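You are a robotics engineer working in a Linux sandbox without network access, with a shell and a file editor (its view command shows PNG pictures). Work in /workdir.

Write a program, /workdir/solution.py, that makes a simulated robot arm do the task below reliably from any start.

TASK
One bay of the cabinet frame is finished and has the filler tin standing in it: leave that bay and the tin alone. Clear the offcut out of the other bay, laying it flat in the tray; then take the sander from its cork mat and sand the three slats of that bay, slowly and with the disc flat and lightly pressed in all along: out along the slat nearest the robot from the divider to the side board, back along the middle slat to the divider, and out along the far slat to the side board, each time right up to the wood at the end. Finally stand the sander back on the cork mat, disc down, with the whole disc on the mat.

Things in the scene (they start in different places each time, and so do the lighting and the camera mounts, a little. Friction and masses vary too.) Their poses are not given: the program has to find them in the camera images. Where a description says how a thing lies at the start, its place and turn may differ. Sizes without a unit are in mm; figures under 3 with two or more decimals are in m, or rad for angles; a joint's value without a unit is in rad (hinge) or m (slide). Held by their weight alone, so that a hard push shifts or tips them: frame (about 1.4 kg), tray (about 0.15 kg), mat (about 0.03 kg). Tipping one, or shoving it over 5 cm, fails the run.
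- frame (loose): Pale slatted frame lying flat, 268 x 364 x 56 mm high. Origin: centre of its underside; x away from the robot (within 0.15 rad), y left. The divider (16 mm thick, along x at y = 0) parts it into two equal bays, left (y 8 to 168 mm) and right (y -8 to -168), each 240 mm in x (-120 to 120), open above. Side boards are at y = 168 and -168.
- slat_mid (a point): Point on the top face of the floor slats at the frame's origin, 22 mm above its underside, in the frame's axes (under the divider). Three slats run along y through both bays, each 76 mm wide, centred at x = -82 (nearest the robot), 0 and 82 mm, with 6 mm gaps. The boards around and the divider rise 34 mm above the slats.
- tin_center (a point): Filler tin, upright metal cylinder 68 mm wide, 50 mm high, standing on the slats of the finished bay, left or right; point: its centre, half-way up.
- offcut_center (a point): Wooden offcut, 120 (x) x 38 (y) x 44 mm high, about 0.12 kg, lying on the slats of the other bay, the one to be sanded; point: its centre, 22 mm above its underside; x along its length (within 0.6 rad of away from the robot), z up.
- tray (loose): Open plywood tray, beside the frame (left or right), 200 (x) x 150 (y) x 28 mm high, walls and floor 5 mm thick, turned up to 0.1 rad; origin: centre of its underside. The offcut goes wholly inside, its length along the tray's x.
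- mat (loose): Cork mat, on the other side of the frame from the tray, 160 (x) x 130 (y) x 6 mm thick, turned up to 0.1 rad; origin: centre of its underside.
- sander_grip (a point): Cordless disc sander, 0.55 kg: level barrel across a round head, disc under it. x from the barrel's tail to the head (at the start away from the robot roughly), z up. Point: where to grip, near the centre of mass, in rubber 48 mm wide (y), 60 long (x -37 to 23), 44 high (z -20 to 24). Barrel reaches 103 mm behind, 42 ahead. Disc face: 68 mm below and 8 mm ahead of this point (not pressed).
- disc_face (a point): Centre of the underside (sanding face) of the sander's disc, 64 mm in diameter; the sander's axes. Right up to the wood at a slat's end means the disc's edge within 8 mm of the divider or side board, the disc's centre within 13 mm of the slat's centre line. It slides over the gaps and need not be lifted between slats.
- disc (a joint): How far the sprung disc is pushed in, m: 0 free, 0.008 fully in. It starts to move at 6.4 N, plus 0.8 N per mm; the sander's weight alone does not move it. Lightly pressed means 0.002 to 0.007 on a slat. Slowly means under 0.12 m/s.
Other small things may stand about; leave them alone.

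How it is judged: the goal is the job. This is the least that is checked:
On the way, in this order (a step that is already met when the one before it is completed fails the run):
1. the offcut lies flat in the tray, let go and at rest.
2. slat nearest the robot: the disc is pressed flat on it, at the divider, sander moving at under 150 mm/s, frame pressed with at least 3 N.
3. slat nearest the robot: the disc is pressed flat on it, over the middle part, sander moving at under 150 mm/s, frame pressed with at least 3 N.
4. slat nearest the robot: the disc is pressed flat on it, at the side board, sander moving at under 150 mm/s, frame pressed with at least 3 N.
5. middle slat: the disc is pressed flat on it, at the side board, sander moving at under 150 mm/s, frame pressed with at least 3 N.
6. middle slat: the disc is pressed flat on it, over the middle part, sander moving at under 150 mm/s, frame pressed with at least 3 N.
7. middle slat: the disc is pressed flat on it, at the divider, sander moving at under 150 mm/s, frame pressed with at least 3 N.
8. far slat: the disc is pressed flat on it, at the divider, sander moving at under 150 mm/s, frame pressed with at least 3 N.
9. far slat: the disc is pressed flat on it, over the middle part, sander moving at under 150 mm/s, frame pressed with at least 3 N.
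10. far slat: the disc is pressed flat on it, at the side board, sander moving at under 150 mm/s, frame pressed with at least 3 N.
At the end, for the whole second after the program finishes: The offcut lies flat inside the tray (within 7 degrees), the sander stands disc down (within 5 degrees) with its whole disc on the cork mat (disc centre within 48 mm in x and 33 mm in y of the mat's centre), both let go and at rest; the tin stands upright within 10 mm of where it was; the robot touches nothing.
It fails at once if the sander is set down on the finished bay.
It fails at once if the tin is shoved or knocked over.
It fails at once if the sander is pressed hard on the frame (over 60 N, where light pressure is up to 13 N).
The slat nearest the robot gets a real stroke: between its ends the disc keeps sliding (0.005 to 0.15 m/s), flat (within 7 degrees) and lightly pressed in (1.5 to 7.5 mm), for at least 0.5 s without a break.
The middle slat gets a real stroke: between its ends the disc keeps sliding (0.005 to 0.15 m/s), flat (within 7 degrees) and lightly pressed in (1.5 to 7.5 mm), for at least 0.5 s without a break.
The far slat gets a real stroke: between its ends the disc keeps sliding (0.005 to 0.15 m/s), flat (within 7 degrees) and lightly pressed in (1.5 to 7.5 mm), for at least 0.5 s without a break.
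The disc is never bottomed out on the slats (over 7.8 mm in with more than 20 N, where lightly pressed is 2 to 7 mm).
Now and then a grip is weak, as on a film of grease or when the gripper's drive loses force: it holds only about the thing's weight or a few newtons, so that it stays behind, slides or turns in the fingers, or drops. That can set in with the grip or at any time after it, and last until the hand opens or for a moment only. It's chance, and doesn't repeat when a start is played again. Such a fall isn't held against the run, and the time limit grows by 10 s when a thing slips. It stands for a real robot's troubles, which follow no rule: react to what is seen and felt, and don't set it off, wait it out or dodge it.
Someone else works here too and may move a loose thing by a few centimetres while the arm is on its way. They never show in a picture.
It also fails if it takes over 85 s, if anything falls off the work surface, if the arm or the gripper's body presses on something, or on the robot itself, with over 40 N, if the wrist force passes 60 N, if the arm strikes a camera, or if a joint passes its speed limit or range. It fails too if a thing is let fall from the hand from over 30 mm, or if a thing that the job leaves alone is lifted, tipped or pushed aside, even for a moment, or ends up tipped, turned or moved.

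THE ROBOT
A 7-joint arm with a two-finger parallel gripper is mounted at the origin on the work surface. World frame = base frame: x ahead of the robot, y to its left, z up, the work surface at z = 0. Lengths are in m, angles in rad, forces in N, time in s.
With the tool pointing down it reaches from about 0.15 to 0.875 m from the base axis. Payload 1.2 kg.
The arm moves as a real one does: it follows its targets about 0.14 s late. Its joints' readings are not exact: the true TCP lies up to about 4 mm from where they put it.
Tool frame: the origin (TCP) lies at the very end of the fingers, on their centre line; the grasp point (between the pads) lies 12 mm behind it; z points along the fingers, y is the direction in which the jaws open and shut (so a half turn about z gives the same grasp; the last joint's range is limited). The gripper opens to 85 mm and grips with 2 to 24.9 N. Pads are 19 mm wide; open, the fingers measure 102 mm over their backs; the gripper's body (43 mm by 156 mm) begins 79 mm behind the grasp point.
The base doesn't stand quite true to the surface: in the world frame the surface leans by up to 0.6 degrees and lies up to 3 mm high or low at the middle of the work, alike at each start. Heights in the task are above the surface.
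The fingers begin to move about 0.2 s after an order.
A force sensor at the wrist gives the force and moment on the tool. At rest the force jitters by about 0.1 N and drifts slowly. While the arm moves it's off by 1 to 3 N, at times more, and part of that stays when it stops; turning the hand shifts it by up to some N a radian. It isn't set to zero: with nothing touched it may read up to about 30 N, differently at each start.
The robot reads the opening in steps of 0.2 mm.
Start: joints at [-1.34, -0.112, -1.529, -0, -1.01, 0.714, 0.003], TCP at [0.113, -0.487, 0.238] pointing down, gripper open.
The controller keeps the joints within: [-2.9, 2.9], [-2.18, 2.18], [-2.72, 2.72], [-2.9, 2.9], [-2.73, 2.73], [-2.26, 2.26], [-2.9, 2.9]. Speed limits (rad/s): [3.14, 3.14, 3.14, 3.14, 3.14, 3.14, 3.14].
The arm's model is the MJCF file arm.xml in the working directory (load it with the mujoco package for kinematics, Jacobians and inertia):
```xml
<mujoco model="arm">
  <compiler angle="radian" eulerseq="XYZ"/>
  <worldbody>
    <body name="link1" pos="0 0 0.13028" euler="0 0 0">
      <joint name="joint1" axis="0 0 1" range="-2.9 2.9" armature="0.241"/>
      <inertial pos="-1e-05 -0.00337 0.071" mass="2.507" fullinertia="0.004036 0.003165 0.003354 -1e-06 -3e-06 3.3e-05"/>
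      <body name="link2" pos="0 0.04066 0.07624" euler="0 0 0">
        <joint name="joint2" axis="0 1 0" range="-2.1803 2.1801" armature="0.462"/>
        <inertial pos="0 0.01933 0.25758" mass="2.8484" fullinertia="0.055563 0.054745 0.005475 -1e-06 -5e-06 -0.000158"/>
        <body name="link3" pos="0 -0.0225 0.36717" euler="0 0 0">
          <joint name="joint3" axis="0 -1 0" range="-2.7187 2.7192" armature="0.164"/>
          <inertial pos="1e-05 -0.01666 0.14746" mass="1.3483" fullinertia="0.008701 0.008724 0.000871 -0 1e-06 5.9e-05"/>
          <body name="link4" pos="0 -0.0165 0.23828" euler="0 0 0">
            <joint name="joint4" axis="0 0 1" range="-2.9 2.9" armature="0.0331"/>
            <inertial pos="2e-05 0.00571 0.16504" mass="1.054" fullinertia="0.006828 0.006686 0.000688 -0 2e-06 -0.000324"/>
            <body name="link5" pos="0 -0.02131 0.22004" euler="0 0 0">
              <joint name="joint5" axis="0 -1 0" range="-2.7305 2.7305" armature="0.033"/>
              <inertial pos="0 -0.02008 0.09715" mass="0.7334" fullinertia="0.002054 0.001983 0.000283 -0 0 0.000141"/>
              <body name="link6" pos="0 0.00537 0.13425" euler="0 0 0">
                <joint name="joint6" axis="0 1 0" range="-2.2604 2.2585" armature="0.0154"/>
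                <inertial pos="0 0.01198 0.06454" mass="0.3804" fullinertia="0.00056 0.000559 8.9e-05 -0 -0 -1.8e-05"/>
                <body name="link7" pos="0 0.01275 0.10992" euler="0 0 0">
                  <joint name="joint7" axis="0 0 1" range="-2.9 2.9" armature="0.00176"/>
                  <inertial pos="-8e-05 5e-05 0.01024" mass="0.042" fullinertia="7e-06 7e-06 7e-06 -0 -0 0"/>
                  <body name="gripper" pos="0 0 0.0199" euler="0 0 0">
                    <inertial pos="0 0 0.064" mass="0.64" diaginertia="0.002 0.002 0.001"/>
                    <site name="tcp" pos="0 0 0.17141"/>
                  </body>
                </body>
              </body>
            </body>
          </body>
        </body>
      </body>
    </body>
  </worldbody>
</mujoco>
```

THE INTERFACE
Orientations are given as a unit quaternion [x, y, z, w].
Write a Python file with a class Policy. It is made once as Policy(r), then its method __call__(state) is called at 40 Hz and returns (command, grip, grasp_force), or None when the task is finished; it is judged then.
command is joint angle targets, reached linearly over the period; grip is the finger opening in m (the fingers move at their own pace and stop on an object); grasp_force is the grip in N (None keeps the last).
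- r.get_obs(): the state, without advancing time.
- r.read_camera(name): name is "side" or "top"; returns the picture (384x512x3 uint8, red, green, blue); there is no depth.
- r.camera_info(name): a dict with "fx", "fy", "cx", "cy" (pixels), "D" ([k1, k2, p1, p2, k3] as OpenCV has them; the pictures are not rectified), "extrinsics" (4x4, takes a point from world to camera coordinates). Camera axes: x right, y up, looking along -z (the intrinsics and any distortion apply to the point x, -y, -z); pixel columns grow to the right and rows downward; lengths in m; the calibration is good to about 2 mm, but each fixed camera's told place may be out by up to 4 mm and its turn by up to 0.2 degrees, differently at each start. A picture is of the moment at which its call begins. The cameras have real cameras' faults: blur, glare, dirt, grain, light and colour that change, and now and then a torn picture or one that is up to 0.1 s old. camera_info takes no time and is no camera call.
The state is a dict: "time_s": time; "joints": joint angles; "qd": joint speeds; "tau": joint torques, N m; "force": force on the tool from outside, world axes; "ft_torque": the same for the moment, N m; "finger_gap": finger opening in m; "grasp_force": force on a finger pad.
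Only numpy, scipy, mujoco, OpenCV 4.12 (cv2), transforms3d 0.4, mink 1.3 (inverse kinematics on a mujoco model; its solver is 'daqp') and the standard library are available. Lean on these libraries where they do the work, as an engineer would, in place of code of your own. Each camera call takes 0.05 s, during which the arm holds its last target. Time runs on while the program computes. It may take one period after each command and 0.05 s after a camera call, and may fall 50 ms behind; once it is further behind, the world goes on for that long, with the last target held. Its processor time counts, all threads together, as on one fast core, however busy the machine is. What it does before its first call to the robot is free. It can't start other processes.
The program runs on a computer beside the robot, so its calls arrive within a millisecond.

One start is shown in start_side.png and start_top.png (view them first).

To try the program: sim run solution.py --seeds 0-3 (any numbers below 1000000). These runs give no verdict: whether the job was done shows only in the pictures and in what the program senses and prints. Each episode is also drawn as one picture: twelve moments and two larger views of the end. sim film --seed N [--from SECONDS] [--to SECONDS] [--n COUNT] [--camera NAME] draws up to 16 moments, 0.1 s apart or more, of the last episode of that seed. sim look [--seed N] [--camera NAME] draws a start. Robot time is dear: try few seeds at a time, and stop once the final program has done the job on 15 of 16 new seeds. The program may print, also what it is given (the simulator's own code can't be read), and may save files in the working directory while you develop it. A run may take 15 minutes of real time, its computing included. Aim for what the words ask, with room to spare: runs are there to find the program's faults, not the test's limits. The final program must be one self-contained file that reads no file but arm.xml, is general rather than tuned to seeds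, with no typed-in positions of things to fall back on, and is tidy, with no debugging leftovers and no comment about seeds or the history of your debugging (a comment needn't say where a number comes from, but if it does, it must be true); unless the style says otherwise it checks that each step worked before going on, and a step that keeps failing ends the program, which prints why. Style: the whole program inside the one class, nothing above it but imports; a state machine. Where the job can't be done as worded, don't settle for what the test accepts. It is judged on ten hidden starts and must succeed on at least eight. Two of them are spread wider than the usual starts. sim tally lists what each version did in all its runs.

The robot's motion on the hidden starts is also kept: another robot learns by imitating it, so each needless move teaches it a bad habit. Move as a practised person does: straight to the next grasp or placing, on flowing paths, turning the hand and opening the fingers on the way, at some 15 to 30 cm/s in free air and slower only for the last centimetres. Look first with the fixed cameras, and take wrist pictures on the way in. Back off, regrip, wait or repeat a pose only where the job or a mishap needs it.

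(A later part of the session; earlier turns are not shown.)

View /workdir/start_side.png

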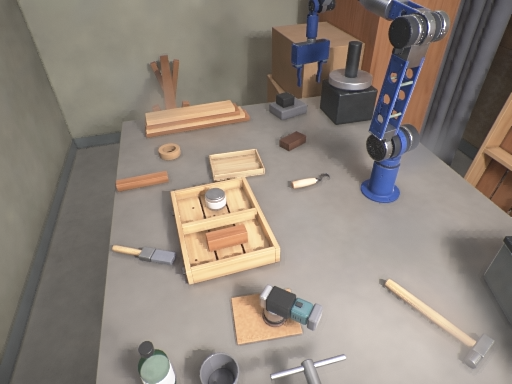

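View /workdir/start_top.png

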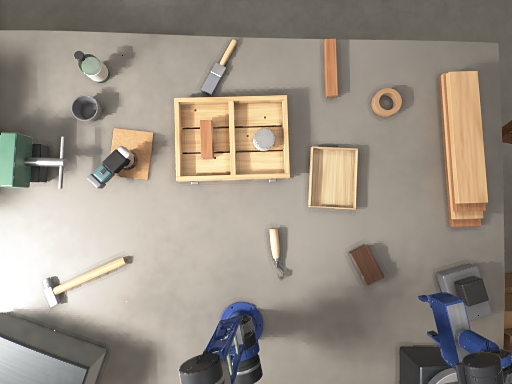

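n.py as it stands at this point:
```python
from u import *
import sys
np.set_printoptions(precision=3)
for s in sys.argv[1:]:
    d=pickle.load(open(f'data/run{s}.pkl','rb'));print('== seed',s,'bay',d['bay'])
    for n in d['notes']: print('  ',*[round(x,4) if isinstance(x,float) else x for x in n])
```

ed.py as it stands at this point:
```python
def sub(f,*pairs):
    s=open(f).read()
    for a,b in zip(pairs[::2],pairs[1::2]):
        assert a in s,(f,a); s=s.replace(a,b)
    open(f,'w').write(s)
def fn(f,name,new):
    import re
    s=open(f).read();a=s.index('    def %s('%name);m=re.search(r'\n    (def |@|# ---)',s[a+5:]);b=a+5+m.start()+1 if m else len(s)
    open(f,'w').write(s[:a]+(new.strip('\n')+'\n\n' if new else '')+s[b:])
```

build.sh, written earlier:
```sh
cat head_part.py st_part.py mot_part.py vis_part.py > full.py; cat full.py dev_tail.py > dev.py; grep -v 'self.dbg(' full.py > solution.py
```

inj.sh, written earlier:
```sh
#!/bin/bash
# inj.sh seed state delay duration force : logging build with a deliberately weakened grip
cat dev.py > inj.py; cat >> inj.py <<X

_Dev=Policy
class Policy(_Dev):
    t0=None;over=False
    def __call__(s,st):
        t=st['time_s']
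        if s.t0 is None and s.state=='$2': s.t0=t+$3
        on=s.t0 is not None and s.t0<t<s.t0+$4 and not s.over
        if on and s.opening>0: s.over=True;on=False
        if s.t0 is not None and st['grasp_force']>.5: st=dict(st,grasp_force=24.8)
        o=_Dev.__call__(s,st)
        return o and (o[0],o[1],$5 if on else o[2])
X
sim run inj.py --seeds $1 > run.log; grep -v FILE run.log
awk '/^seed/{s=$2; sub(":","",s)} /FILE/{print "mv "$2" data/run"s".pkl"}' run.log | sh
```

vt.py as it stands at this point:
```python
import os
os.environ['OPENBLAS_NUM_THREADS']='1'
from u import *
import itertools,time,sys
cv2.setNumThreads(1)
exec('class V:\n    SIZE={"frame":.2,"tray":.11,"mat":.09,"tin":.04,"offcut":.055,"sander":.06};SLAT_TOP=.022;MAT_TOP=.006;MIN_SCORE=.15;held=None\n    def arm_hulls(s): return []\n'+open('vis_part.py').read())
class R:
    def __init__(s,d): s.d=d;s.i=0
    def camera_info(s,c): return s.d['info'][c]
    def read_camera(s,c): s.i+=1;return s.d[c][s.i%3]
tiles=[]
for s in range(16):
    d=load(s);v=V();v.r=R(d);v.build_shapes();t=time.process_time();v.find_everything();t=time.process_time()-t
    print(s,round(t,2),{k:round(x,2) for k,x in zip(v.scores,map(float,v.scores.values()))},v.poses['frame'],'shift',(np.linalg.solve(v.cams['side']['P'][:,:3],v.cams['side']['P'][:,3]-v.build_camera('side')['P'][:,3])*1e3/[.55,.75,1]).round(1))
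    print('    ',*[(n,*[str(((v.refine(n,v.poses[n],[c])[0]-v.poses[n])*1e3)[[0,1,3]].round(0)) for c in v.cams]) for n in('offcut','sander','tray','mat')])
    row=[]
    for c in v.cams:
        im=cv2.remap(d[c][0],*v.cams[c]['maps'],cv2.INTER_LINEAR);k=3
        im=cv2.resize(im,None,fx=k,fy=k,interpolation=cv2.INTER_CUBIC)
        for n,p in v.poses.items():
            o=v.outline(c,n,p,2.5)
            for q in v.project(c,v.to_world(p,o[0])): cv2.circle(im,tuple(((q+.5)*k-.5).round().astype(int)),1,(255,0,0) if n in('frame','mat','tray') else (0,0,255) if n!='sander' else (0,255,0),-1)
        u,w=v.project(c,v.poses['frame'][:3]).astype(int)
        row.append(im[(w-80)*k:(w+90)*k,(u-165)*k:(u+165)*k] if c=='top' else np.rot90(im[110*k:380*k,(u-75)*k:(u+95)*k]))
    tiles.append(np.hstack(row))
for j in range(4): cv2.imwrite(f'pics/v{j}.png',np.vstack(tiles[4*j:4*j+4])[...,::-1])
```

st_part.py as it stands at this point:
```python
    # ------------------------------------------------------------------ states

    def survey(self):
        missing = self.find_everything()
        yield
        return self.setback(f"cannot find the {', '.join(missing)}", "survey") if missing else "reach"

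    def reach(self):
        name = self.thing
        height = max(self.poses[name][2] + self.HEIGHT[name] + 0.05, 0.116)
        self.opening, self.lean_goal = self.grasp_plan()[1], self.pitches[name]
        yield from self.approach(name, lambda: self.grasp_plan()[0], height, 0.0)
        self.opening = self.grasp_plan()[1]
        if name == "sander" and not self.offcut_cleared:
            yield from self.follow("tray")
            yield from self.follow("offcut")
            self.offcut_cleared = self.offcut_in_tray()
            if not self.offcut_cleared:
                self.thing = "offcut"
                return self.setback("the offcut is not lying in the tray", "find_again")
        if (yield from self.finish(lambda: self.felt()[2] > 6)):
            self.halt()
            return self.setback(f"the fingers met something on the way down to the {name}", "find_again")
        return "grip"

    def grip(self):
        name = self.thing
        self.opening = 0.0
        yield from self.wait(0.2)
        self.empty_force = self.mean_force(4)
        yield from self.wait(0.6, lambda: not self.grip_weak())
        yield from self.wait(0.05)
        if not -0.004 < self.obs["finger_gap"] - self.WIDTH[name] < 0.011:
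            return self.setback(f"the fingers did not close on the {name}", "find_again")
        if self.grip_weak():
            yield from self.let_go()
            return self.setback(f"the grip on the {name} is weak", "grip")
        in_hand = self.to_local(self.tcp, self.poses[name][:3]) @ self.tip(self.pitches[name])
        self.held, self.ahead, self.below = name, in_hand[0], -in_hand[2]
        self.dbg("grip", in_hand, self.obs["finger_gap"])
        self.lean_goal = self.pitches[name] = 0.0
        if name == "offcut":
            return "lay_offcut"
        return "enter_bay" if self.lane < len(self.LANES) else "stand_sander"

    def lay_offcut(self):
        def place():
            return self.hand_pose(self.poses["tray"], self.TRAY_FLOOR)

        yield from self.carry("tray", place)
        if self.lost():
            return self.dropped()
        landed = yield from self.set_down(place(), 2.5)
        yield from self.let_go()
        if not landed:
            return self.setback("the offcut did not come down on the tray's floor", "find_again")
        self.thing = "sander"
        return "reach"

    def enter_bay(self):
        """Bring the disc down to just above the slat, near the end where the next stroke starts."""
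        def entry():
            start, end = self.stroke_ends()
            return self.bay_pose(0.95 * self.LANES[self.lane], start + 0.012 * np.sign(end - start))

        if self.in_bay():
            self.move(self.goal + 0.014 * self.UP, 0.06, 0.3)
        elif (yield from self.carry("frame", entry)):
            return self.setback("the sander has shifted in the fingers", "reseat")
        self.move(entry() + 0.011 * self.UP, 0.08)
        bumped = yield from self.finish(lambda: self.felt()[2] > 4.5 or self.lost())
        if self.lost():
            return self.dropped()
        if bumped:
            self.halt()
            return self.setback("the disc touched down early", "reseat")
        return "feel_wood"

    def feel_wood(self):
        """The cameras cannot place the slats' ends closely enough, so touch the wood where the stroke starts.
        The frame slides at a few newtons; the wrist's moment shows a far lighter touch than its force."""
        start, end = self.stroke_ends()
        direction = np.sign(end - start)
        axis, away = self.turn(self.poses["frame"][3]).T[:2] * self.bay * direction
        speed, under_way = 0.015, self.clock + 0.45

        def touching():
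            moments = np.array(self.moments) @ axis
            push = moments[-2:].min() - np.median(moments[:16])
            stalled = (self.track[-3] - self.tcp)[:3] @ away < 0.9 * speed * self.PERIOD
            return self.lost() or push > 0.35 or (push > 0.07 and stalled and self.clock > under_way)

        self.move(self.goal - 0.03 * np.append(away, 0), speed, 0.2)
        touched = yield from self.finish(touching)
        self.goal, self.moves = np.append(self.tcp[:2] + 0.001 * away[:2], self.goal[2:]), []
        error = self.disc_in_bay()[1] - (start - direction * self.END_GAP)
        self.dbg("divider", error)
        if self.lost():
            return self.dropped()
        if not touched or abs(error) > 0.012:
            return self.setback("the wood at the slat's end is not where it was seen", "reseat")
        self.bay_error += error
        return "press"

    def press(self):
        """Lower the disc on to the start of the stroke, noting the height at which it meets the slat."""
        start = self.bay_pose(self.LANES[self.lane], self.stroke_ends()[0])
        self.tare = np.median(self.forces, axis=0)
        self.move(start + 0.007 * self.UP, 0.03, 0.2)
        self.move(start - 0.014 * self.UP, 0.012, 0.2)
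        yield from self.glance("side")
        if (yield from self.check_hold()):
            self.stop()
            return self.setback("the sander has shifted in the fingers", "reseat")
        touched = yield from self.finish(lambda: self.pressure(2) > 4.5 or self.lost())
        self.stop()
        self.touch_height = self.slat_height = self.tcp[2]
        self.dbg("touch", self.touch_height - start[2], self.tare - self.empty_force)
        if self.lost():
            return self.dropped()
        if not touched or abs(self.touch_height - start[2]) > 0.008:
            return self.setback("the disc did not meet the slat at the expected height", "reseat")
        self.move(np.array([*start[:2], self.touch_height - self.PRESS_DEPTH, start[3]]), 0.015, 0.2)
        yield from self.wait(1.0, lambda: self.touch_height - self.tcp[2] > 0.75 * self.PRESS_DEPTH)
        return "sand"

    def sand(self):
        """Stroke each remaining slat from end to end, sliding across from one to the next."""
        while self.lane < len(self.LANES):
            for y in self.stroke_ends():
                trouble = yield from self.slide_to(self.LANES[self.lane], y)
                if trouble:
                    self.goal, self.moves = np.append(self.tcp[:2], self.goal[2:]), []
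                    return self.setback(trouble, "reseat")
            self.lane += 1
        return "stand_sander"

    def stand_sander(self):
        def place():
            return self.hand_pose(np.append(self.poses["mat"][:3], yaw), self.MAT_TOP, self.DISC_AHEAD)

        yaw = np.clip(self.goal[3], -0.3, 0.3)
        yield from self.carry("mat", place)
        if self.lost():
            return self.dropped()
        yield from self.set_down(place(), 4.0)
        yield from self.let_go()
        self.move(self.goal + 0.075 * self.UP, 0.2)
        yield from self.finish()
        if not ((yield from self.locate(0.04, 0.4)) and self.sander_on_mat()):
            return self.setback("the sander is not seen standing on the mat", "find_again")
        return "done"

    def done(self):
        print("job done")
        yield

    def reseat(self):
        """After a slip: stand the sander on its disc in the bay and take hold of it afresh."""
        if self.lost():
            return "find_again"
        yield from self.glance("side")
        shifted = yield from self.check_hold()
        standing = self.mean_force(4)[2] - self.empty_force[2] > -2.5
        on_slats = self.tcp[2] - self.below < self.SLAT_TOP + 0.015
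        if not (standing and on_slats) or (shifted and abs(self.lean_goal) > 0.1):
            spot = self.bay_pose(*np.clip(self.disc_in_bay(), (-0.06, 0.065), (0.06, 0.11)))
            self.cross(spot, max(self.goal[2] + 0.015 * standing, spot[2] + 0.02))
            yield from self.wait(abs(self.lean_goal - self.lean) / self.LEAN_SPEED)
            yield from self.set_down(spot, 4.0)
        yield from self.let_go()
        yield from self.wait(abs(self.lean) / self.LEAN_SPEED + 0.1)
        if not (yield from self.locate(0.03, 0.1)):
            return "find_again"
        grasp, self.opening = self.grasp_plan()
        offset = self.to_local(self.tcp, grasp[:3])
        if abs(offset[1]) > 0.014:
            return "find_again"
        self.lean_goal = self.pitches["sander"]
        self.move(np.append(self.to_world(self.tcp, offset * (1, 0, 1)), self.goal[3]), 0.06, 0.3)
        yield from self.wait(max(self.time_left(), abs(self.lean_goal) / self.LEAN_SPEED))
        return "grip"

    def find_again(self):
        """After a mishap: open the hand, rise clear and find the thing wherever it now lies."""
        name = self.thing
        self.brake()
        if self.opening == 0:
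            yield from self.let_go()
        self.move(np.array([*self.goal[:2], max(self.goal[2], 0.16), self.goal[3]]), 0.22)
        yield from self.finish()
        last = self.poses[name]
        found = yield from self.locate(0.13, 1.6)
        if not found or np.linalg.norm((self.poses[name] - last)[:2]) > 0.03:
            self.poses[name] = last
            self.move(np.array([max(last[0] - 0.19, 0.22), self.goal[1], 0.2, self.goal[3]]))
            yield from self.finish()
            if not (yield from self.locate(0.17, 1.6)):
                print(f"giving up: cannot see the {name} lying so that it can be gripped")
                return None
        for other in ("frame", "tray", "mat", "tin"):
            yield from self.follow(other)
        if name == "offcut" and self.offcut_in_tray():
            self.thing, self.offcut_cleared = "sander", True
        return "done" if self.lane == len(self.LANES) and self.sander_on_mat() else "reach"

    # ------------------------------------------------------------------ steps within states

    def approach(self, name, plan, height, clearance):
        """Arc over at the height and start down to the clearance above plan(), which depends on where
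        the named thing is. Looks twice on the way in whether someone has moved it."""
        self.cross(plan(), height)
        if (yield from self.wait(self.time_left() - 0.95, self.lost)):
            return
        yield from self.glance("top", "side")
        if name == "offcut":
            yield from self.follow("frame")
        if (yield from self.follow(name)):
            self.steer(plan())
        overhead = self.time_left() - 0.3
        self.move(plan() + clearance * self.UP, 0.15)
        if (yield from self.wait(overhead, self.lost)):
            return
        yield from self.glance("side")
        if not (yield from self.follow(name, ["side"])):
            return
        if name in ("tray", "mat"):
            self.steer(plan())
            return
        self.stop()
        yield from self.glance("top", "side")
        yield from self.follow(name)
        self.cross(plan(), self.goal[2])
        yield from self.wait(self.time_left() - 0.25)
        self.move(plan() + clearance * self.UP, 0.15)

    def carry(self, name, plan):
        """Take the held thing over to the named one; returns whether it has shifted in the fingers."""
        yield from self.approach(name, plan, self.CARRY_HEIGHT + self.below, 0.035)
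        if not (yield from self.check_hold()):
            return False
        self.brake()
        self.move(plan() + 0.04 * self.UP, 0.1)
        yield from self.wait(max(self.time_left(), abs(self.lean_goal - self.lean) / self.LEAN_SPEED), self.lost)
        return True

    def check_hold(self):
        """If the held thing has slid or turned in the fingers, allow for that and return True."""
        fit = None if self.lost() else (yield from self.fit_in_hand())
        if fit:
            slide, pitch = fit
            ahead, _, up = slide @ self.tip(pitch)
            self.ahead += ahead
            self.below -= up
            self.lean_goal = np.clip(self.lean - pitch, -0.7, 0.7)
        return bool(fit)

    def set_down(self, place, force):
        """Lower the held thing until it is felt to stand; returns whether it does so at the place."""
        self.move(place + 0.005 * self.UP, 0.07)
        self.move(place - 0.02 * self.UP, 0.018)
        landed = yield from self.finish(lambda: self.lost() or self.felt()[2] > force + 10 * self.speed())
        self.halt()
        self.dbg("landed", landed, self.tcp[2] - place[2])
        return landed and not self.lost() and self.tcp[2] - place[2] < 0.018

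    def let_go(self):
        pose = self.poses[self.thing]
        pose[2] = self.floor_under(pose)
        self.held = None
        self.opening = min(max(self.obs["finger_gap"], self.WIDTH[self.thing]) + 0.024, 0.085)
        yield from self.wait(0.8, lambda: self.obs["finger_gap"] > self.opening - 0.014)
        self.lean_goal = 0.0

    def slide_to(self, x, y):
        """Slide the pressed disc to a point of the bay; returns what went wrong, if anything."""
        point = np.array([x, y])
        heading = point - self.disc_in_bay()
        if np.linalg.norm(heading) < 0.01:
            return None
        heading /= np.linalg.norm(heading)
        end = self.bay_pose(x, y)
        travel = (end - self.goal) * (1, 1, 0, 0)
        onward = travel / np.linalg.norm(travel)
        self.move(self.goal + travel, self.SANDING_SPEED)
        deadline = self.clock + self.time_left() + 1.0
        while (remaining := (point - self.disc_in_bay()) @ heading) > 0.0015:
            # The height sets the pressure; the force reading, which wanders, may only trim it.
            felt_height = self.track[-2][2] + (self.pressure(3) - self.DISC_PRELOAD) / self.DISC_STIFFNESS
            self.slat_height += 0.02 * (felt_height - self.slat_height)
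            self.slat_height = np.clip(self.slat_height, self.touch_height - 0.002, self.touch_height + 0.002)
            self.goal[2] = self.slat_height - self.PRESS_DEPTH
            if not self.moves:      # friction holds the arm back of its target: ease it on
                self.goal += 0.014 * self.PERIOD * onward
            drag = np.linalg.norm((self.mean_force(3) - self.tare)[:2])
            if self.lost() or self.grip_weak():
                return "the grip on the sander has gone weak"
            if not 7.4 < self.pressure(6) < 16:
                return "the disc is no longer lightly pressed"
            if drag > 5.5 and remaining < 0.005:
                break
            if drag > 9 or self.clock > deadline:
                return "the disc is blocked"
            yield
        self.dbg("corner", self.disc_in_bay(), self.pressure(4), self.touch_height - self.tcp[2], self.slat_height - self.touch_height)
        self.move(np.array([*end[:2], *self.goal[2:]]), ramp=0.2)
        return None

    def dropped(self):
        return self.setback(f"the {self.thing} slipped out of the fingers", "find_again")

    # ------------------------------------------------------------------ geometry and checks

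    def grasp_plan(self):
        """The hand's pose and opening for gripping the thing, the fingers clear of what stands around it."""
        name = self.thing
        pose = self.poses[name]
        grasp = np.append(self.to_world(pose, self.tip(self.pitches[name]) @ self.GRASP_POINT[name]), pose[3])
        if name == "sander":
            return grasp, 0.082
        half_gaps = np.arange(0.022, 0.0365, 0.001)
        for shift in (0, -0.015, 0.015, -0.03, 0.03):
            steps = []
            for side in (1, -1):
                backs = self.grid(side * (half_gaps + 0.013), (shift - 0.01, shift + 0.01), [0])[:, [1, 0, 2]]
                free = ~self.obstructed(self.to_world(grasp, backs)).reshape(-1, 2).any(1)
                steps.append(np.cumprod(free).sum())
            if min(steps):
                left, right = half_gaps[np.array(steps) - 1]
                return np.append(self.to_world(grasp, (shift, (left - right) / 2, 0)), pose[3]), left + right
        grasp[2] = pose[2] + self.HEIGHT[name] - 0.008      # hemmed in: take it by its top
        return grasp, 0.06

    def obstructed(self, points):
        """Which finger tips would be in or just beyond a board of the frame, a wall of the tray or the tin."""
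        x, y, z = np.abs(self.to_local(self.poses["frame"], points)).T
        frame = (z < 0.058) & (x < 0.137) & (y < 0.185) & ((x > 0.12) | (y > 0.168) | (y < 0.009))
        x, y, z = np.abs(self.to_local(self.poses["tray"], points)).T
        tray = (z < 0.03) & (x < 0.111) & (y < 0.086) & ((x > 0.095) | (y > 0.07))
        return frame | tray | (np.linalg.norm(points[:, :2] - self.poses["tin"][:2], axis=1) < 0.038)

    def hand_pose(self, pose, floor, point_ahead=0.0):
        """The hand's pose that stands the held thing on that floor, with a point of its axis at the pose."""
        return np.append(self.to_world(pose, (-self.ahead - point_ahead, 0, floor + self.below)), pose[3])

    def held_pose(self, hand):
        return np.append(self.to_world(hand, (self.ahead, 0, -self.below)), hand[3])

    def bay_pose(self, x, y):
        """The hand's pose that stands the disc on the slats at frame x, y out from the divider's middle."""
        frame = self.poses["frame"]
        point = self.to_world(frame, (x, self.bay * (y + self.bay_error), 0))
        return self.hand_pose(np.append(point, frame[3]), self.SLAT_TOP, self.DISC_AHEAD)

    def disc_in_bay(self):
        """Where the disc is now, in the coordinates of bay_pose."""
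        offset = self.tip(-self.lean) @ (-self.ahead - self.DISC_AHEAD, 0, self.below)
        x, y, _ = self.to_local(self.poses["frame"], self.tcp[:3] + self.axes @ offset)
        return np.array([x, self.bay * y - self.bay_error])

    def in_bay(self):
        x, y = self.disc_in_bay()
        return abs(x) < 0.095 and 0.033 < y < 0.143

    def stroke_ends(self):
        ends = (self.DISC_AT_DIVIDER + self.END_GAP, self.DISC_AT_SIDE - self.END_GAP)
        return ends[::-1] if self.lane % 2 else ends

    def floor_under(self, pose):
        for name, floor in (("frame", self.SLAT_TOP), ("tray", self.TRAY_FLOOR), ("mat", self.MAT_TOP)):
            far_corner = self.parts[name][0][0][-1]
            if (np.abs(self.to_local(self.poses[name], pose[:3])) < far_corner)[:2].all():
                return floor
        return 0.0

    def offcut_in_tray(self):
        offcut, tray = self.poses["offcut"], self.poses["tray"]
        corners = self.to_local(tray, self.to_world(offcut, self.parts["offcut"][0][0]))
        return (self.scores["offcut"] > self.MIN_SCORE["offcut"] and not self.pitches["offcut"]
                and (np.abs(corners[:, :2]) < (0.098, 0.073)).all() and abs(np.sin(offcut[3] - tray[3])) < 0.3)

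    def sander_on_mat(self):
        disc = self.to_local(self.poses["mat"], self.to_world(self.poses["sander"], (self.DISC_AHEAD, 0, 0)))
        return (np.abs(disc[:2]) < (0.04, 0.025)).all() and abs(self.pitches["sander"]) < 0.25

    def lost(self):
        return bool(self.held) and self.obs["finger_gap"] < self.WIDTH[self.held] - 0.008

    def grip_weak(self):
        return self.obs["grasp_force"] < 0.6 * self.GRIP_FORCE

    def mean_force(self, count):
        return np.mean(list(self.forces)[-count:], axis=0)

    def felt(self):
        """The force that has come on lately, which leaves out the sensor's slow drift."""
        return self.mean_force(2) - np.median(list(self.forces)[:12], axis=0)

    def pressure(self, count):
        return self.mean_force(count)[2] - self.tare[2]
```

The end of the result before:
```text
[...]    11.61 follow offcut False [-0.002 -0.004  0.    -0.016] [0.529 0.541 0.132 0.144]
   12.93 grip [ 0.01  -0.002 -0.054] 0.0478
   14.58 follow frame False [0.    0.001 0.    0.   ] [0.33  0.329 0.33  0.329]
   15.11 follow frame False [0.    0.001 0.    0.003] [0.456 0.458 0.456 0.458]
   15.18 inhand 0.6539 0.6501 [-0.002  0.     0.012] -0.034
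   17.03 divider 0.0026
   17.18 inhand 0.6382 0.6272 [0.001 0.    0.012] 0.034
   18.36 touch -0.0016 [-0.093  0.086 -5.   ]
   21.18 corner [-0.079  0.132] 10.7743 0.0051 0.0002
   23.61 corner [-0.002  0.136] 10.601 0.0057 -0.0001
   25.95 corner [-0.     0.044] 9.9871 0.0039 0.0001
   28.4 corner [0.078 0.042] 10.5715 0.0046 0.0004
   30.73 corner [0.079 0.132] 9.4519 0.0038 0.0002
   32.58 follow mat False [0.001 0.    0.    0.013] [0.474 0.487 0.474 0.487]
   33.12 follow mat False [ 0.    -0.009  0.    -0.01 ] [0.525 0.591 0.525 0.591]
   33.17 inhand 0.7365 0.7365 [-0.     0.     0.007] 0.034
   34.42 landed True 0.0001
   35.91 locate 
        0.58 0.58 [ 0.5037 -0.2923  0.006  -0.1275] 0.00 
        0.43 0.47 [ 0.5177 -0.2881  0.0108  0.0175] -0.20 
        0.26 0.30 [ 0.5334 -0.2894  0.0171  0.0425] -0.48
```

```bash
cd /workdir; python n.py 14; python pv.py 14; python pl.py 14 10 22
```

View /workdir/pics/p14.png

View /workdir/pics/pv14.png

```text
== seed 14 bay -1
   2.67 follow frame False [ 0.     0.     0.    -0.003] [0.472 0.472 0.472 0.472]
   2.69 follow offcut False [ 0.001 -0.001  0.     0.011] [0.647 0.647 1.045 1.046]
   3.19 follow offcut False [-0.001 -0.001  0.    -0.016] [0.742 0.745 1.142 1.145]
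   4.52 grip [-0.     0.    -0.012] 0.0379
   6.14 follow tray False [0.    0.001 0.    0.   ] [0.385 0.397 0.385 0.397]
   6.67 follow tray False [ 0.     0.001  0.    -0.008] [0.368 0.374 0.368 0.374]
   6.72 inhand 0.7505 0.7504 [-0.003  0.    -0.003] 0.0
   8.02 landed True -0.0017
   11.02 follow sander False [0.002 0.001 0.    0.01 ] [0.556 0.559 0.556 0.559]
   11.54 follow sander False [-0.    -0.     0.     0.055] [0.615 0.59  0.615 0.59 ]
   11.57 follow tray False [0. 0. 0. 0.] [0.448 0.448 0.448 0.448]
   11.59 follow offcut False [0.    0.001 0.    0.   ] [0.757 0.759 1.143 1.145]
   12.89 grip [ 0.009 -0.001 -0.054] 0.0478
   13.92 follow frame False [0. 0. 0. 0.] [0.474 0.474 0.474 0.474]
   14.44 follow frame False [ 0.     0.     0.    -0.003] [0.355 0.355 0.355 0.355]
   14.52 inhand 0.622 0.6255 [-0.     0.     0.003] 0.034
   16.42 divider 0.0018
   16.57 inhand 0.5876 0.5859 [-0.003  0.    -0.003] -0.034
   17.17 touch 0.005 [-0.168 -0.001 -5.78 ]
   20.14 corner [-0.08   0.132] 10.7025 0.0044 0.0006
   22.59 corner [-0.001  0.137] 10.8482 0.005 0.0006
   24.84 corner [0.    0.044] 9.387 0.0034 0.0005
   26.97 corner [0.078 0.043] 9.596 0.0038 0.0002
   29.22 corner [0.079 0.132] 9.9943 0.0035 0.0005
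   30.29 follow mat False [-0.002 -0.     0.     0.002] [0.618 0.627 0.618 0.627]
   30.84 follow mat False [-0.001 -0.002  0.    -0.013] [0.691 0.694 0.691 0.694]
   30.89 inhand 0.6146 0.6318 [-0.003  0.    -0.003] -0.034
   31.87 landed True 0.0063
   33.24 locate 
        0.51 0.51 [ 0.4725 -0.2915  0.006   0.1226] 0.00 
        0.42 0.46 [ 0.488  -0.2868  0.0108  0.1876] -0.20 
        0.23 0.27 [ 0.4927 -0.2647  0.0171  0.4476] -0.48
```

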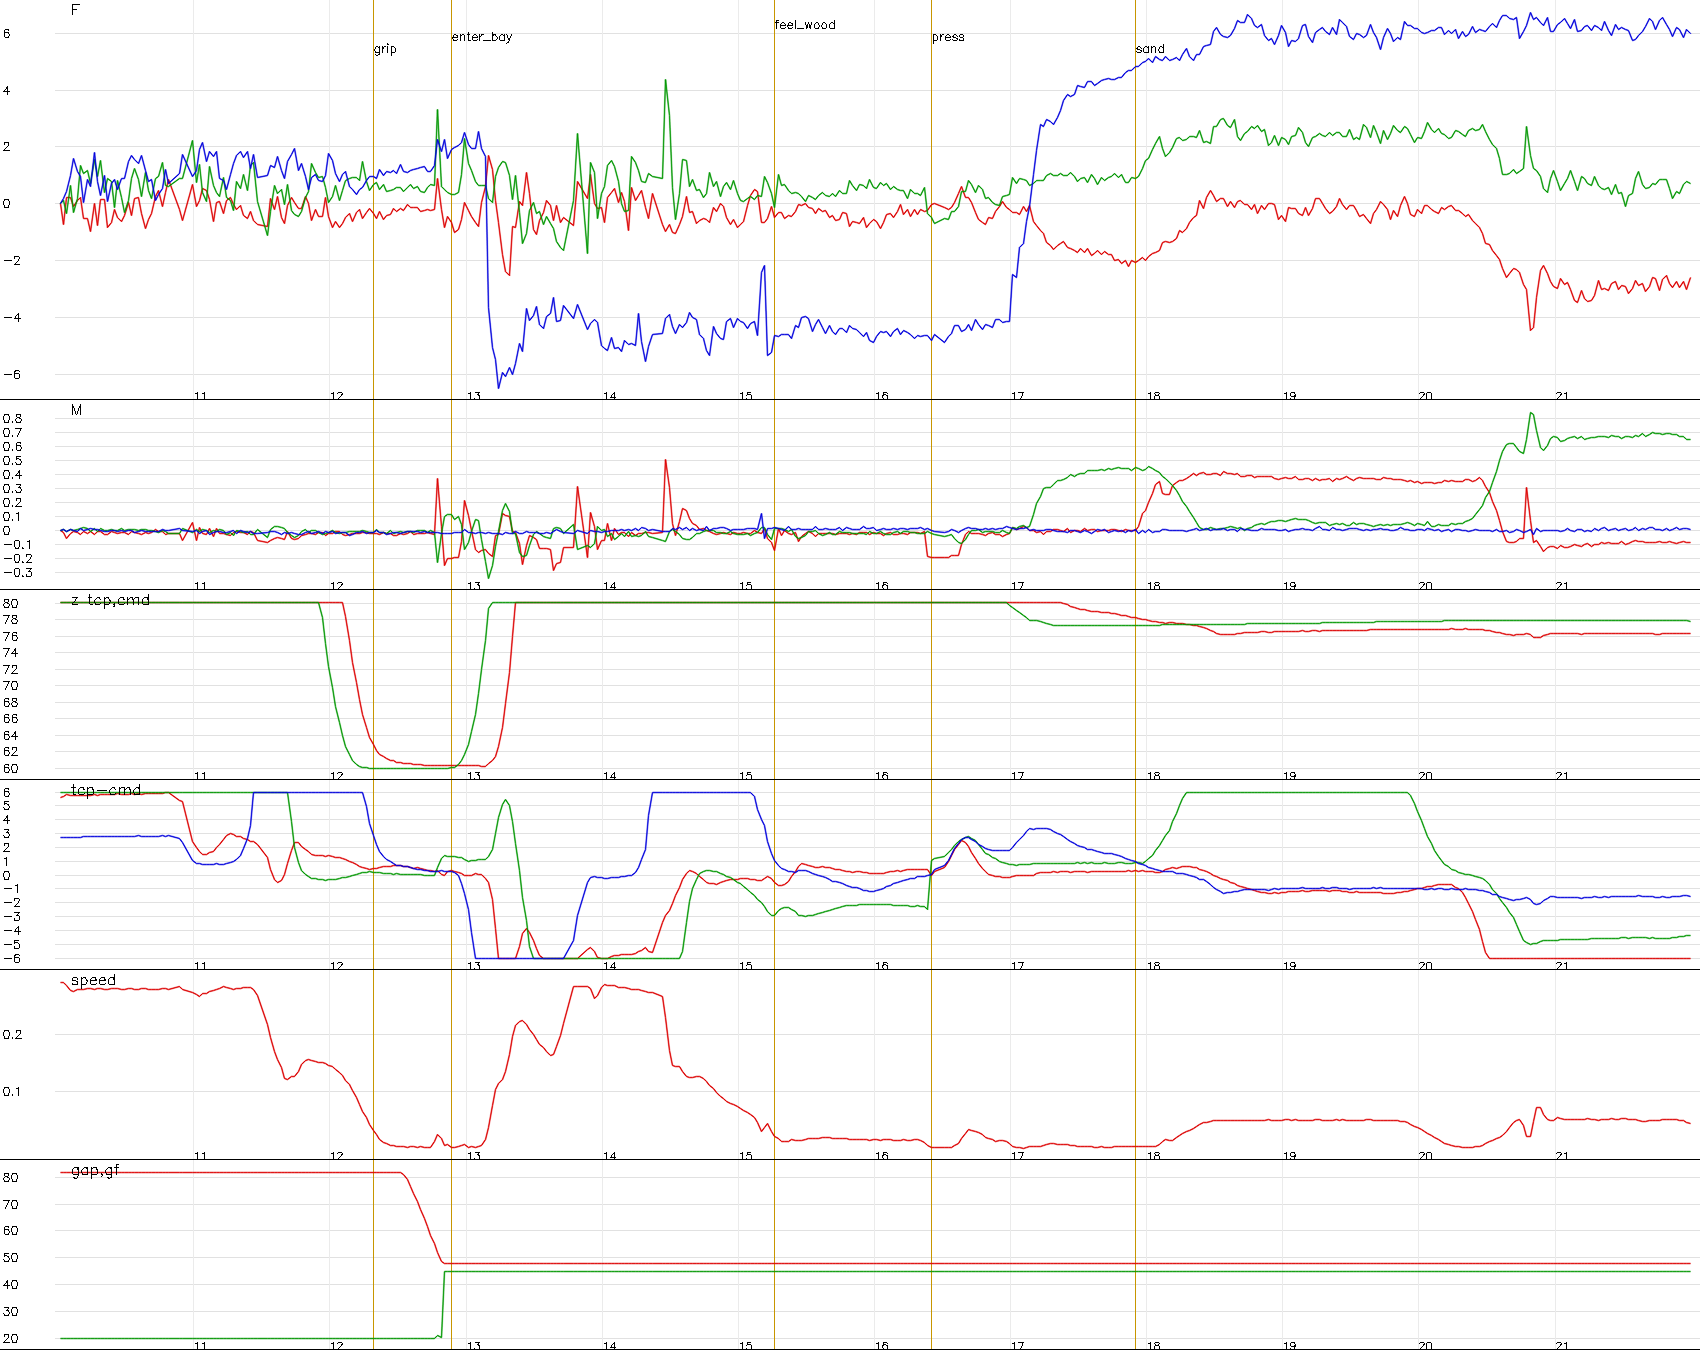

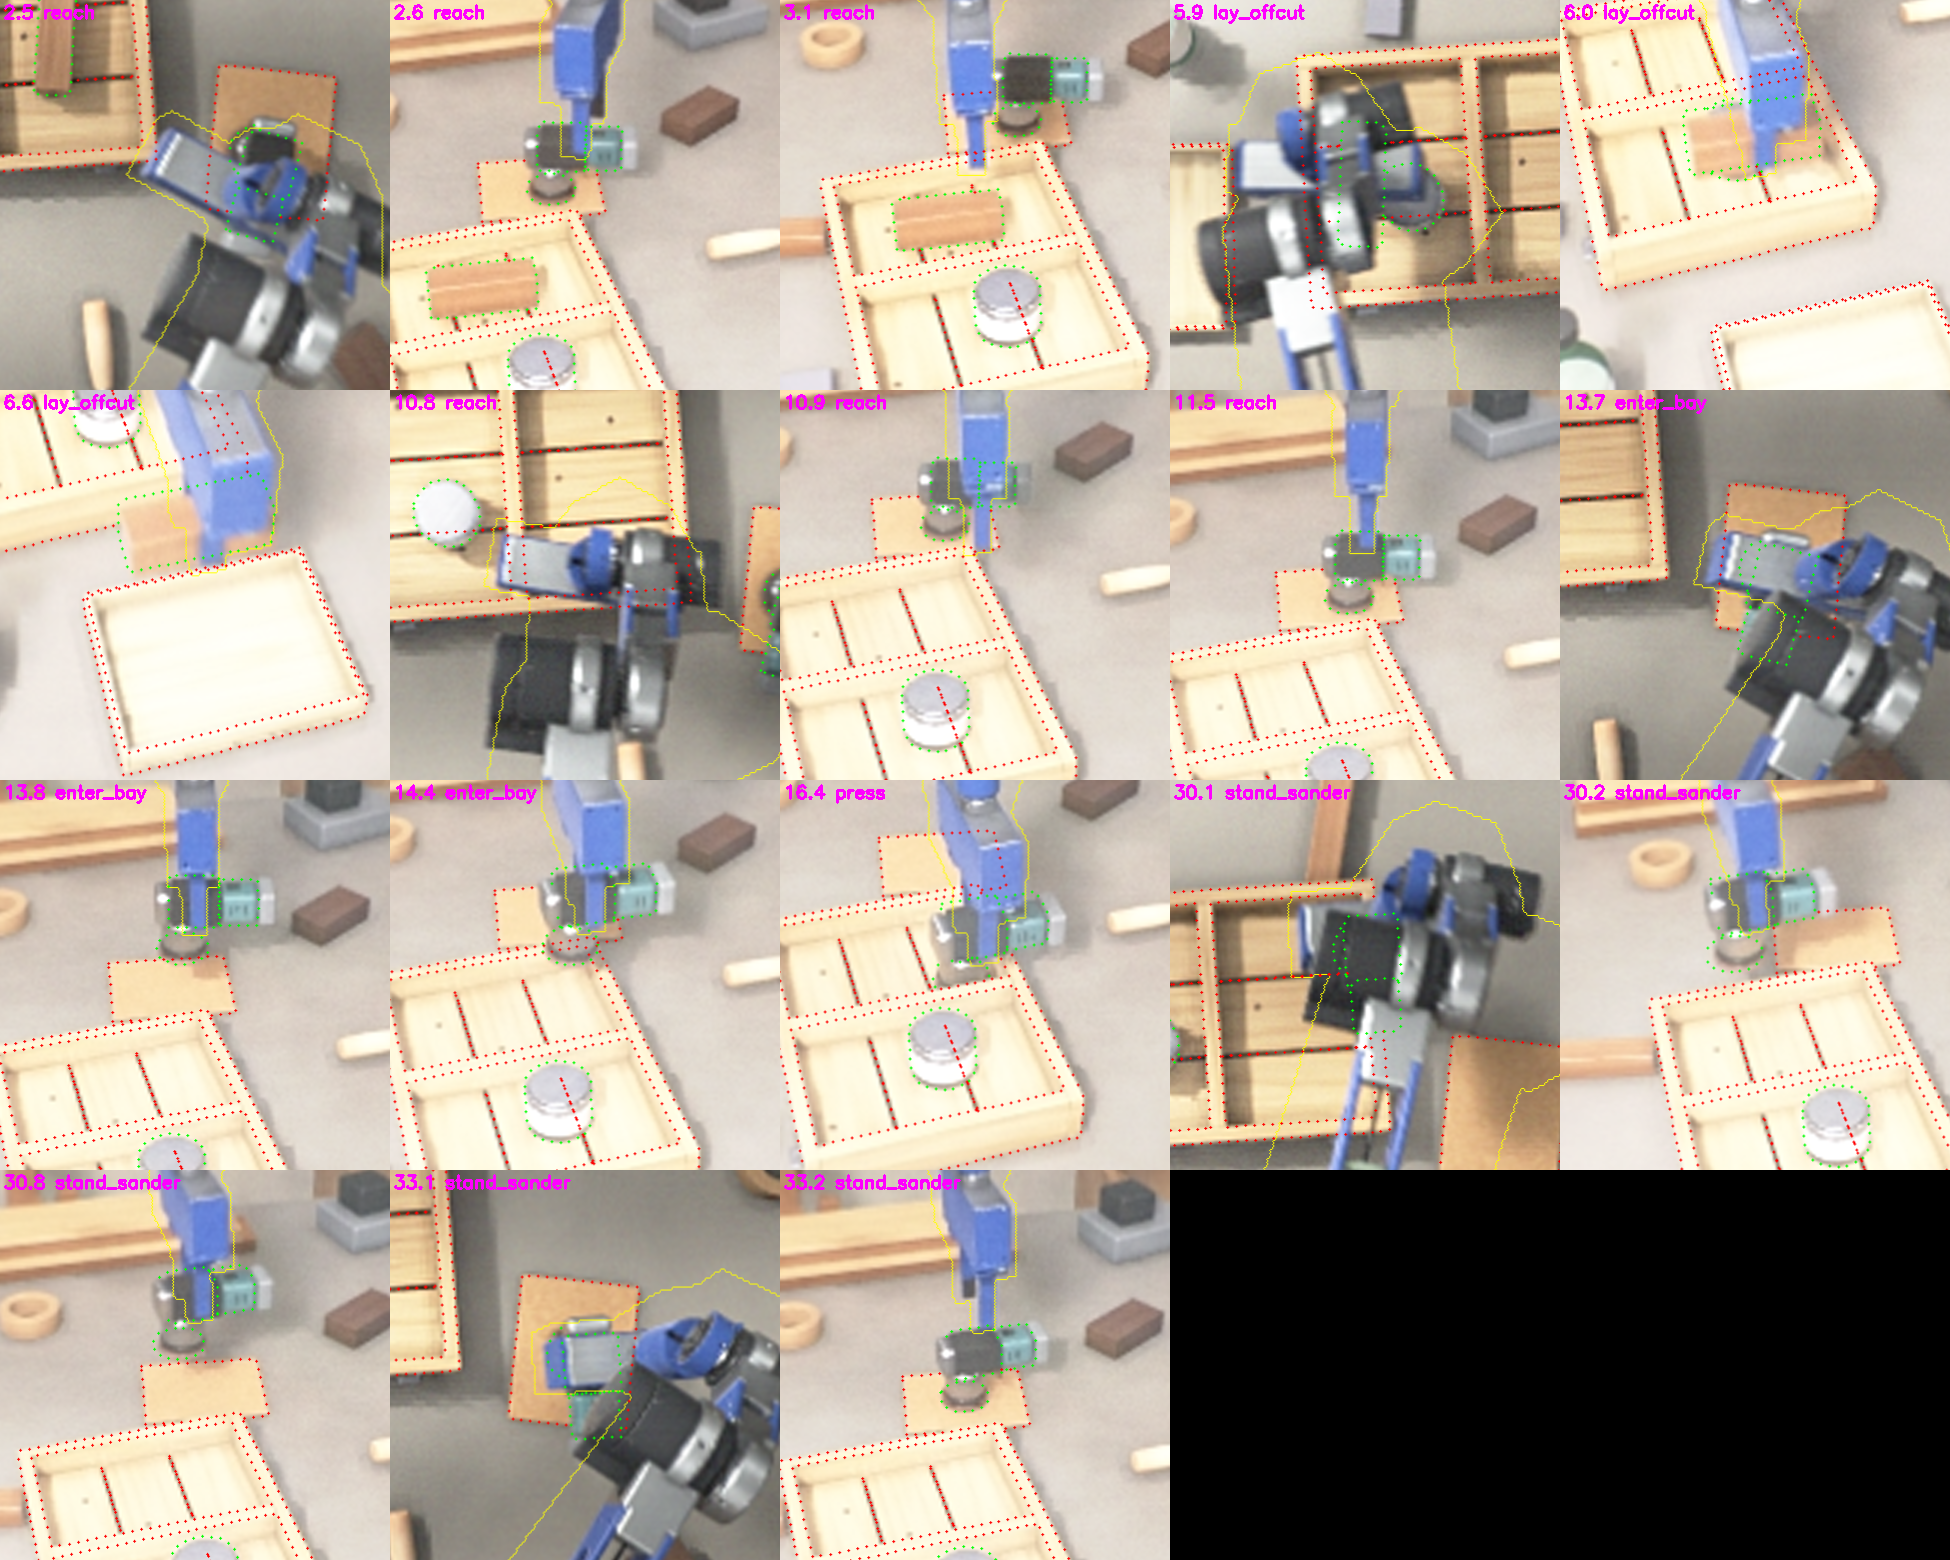

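```bash
cd /workdir; python - <<'E'
from ed import *
H,S,M,V='head_part.py','st_part.py','mot_part.py','vis_part.py'
sub(V,'camera["view"], camera["tcp"] = view, self.tcp','camera["view"], camera["hand"] = view, list(self.track)[-5:]')
fn(V,'fit_in_hand','''
    def fit_in_hand(self):
        """How the held thing has slid and pitched in the fingers, by the latest side picture.
        None unless that fits clearly better than no change, even in a picture that is a little old."""
        name = self.held
        recent = [self.held_pose(hand) for hand in self.cams["side"]["hand"]]
        pinch = np.array([-self.ahead, 0, self.below])

        def best(pose, pitch, centre, xs, zs, reach=1.3):
            slides = centre + self.grid(xs, zs, [0])[:, [0, 2, 1]]
            poses = np.tile(pose, (len(slides), 1))
            poses[:, :3] = self.to_world(pose, slides + pinch - self.tip(pitch) @ pinch)
            outlines = {"side": self.outline("side", name, poses.mean(0), 1.5, pitch)}
            scores = self.rate(outlines, poses, reach, 0.3, doubt=0.3)
            return scores.max(), slides[scores.argmax()], pitch

        fits, fine = [], np.linspace(-0.003, 0.003, 5)
        for pitch in np.sinh(np.arange(-9, 10) / 3) / 10:
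            yield from self.breathe()
            rough = best(recent[-1], pitch, 0, np.arange(-4, 5) * 0.006, np.arange(-6, 2) * 0.006, 2.0)
            fits.append(best(recent[-1], pitch, rough[1], fine, fine))
        score, slide, pitch = max(fits, key=lambda fit: fit[0])
        yield from self.breathe()
        unmoved = max(best(pose, p, 0, 1.7 * fine, np.linspace(-0.008, 0.012, 9))[0]
                      for pose in recent[::-2] for p in (-0.04, 0, 0.04))
        self.dbg("inhand", score, unmoved, slide, pitch)
        return (slide, pitch) if score > max(1.1 * unmoved, 0.47) else None
''')
E
sh build.sh
cat dev.py > probe.py; cat >> probe.py <<'E'

_Dev=Policy
class Policy(_Dev):
    def poke(s,dx,dy):
        p0=s.disc_in_bay();g=s.goal.copy();d=(s.bay_pose(dx,dy)-s.bay_pose(0,0))
        s.move(g+.025*d,.006,.2)
        yield from s.finish(lambda:-(s.mean_force(3)-s.tare)@d[:3]>4.3)
        print('poke',dx,dy,'from',p0*1e3,'wood at',s.disc_in_bay()*1e3);s.halt();s.move(g-.003*d,.05,.2);yield from s.wait(.8)
    def sand(s):
        while s.lane<3:
            for y in s.stroke_ends(): print((yield from s.slide_to(s.LANES[s.lane],y)) or '',end='')
            yield from s.poke(0,1 if y>.1 else -1)
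            if s.lane!=1: yield from s.poke(s.lane-1,0)
            s.lane+=1
E
sim run probe.py --seeds 16-18 | grep -v FILE
./inj.sh 20 sand 3.5 99 2; python n.py 20 | grep -v follow;  ./inj.sh 21 enter_bay 0 99 3; python n.py 21| grep -v follow
```

```text
seed 16: ran (43.09 s, 0.74 s of it while the program computed)
  peaks (forces smoothed over 0.04 s; joint_speed as a share of its limit): {'wrist_N': 7.3, 'joint_speed': 0.26}; upsets: ['tray was moved 20 mm at 1.6 s']
  printed:
    poke 0 1 from [-79.4238 131.8045] wood at [-78.8236 137.0475]
    poke -1 0 from [-76.1534 130.0419] wood at [-87.5256 130.2685]
    poke 0 -1 from [-0.675  44.1291] wood at [-0.2677 40.1244]
    poke 0 1 from [ 79.0739 131.6557] wood at [ 78.8836 137.4698]
    poke 1 0 from [ 81.7165 129.7625] wood at [ 89.3302 131.3329]
seed 17: ran (44.67 s, 1.14 s of it while the program computed)
  peaks (forces smoothed over 0.04 s; joint_speed as a share of its limit): {'wrist_N': 7.57, 'joint_speed': 0.23}
  printed:
    poke 0 1 from [-80.8636 131.5052] wood at [-80.9764 136.991 ]
    poke -1 0 from [-78.7413 129.8167] wood at [-89.2051 130.7255]
    poke 0 -1 from [-0.4902 44.1223] wood at [ 0.2339 39.6937]
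    poke 0 1 from [ 78.8919 131.6376] wood at [ 78.7197 136.8466]
    poke 1 0 from [ 79.8127 129.8545] wood at [ 87.9256 130.4846]
seed 18: ran (43.98 s, 0.95 s of it while the program computed)
  peaks (forces smoothed over 0.04 s; joint_speed as a share of its limit): {'wrist_N': 7.19, 'joint_speed': 0.24}; upsets: ['tray was moved 35 mm at 5.3 s']
  printed:
    poke 0 1 from [-78.9498 131.8853] wood at [-79.388  136.8855]
    poke -1 0 from [-78.5003 130.0648] wood at [-88.6143 130.9544]
    poke 0 -1 from [-0.4624 44.1107] wood at [ 0.2115 39.6541]
    poke 0 1 from [ 78.9233 131.8964] wood at [ 78.7485 136.896 ]
    poke 1 0 from [ 78.9269 130.541 ] wood at [ 87.9316 130.6022]
seed 16 drawn, picture: /workdir/pics/film_35_16.png
seed 17 drawn, picture: /workdir/pics/film_35_17.png
seed 18 drawn, picture: /workdir/pics/film_35_18.png
3 run
seed 20: ran (42.41 s, 0.73 s of it while the program computed)
  peaks (forces smoothed over 0.04 s; joint_speed as a share of its limit): {'wrist_N': 7.01, 'joint_speed': 0.27}; upsets: ['tray was moved 26 mm at 2.9 s']
  printed:
    22.7 s: the disc is no longer lightly pressed
    job done
seed 20 drawn, picture: /workdir/pics/film_36_20.png
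1 run
== seed 20 bay 1
   4.17 grip [-0.    -0.    -0.012] 0.0379
   5.69 inhand 0.6721 0.6689 [0.    0.    0.006] 0.034
   6.89 landed True -0.001
   11.82 grip [ 0.008 -0.002 -0.054] 0.0478
   13.94 inhand 0.6367 0.6565 [0.002 0.    0.006] 0.0
   15.69 divider 0.004
   15.84 inhand 0.6368 0.64 [0.003 0.    0.009] 0.0
   16.99 touch -0.0016 [-0.093  0.397 -4.966]
   19.69 corner [-0.08   0.132] 9.4861 0.004 0.0002
   21.74 corner [-0.001  0.132] 8.3235 0.0046 -0.0009
   22.87 inhand 0.5816 0.6472 [0.003 0.    0.009] 0.034
   23.52 locate 
        0.44 0.44 [ 0.4906 -0.0167  0.022   0.0723] 0.00 
        0.32 0.36 [ 0.497  -0.003   0.0268  0.4423] -0.20 
        0.28 0.32 [ 0.492  -0.0377  0.0331  0.0973] -0.48
   24.47 grip [ 0.009 -0.008 -0.053] 0.0478
   26.7 divider 0.0
   26.82 inhand 0.6704 0.6656 [0.003 0.    0.009] -0.034
   27.82 touch -0.0002 [ 0.158  0.013 -4.518]
   30.65 corner [-0.     0.044] 10.3374 0.0045 0.0004
   32.98 corner [0.078 0.04 ] 10.5189 0.0049 0.0005
   35.85 corner [0.081 0.132] 9.8468 0.004 0.0004
   38.42 inhand 0.6772 0.6787 [0.002 0.    0.006] 0.0
   39.63 landed True 0.0022
   41.01 locate 
        0.59 0.59 [ 0.4473 -0.4735  0.006  -0.0189] 0.00 
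        0.49 0.53 [ 0.4612 -0.4654  0.0108  0.1511] -0.20 
        0.39 0.43 [ 0.4758 -0.4689  0.0171  0.1661] -0.48
seed 21: ran (43.21 s, 1.23 s of it while the program computed)
  peaks (forces smoothed over 0.04 s; joint_speed as a share of its limit): {'wrist_N': 7.34, 'joint_speed': 0.29}
  printed:
    15.0 s: the sander has shifted in the fingers
    job done
seed 21 drawn, picture: /workdir/pics/film_37_21.png
1 run
== seed 21 bay -1
   4.31 grip [-0.     0.    -0.012] 0.0379
   5.86 inhand 0.777 0.7695 [-0.002  0.    -0.009] -0.034
   6.98 landed True 0.0013
   11.83 grip [ 0.009  0.002 -0.054] 0.0478
   13.96 inhand 0.6747 0.3252 [ 0.006  0.    -0.007] -0.7161
   15.11 inhand 0.7307 0.4234 [ 0.006  0.    -0.006] -0.3627
   16.18 landed True 0.0025
   17.81 locate 
        0.39 0.39 [ 0.5114 -0.0418  0.022   0.1489] 0.00 
        0.33 0.37 [ 0.5298 -0.1017  0.0268  0.0789] -0.20 
        0.36 0.40 [ 0.535  -0.0872  0.0331  0.3939] -0.48
   18.78 locate 
        0.40 0.40 [ 0.5078 -0.0978  0.022  -0.1283] 0.00 
        0.47 0.51 [ 0.527  -0.0967  0.0268  0.1374] -0.20 
        0.46 0.50 [ 0.5372 -0.0853  0.0331  0.4089] -0.48
   20.86 grip [ 0.008 -0.001 -0.054] 0.048
   22.83 divider 0.0039
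   22.98 inhand 0.6389 0.6036 [ 0.002  0.    -0.002] -0.1765
   23.98 touch 0.001 [-0.076  0.07  -5.07 ]
   27.15 corner [-0.08   0.132] 11.1153 0.0049 0.0006
   29.8 corner [-0.001  0.136] 10.9531 0.0063 -0.0002
   32.1 corner [-0.     0.044] 9.3871 0.004 0.0001
   34.17 corner [0.078 0.043] 9.4832 0.0043 -0.0003
   36.56 corner [0.079 0.132] 10.0139 0.004 -0.0001
   39.06 inhand 0.5323 0.53 [0.002 0.    0.006] 0.034
   40.38 landed True -0.0012
   41.82 locate 
        0.51 0.51 [0.5245 0.2839 0.006  0.0637] 0.00 
        0.39 0.43 [0.5336 0.2899 0.0108 0.3337] -0.20 
        0.27 0.31 [0.5342 0.3005 0.0171 0.5237] -0.48
```

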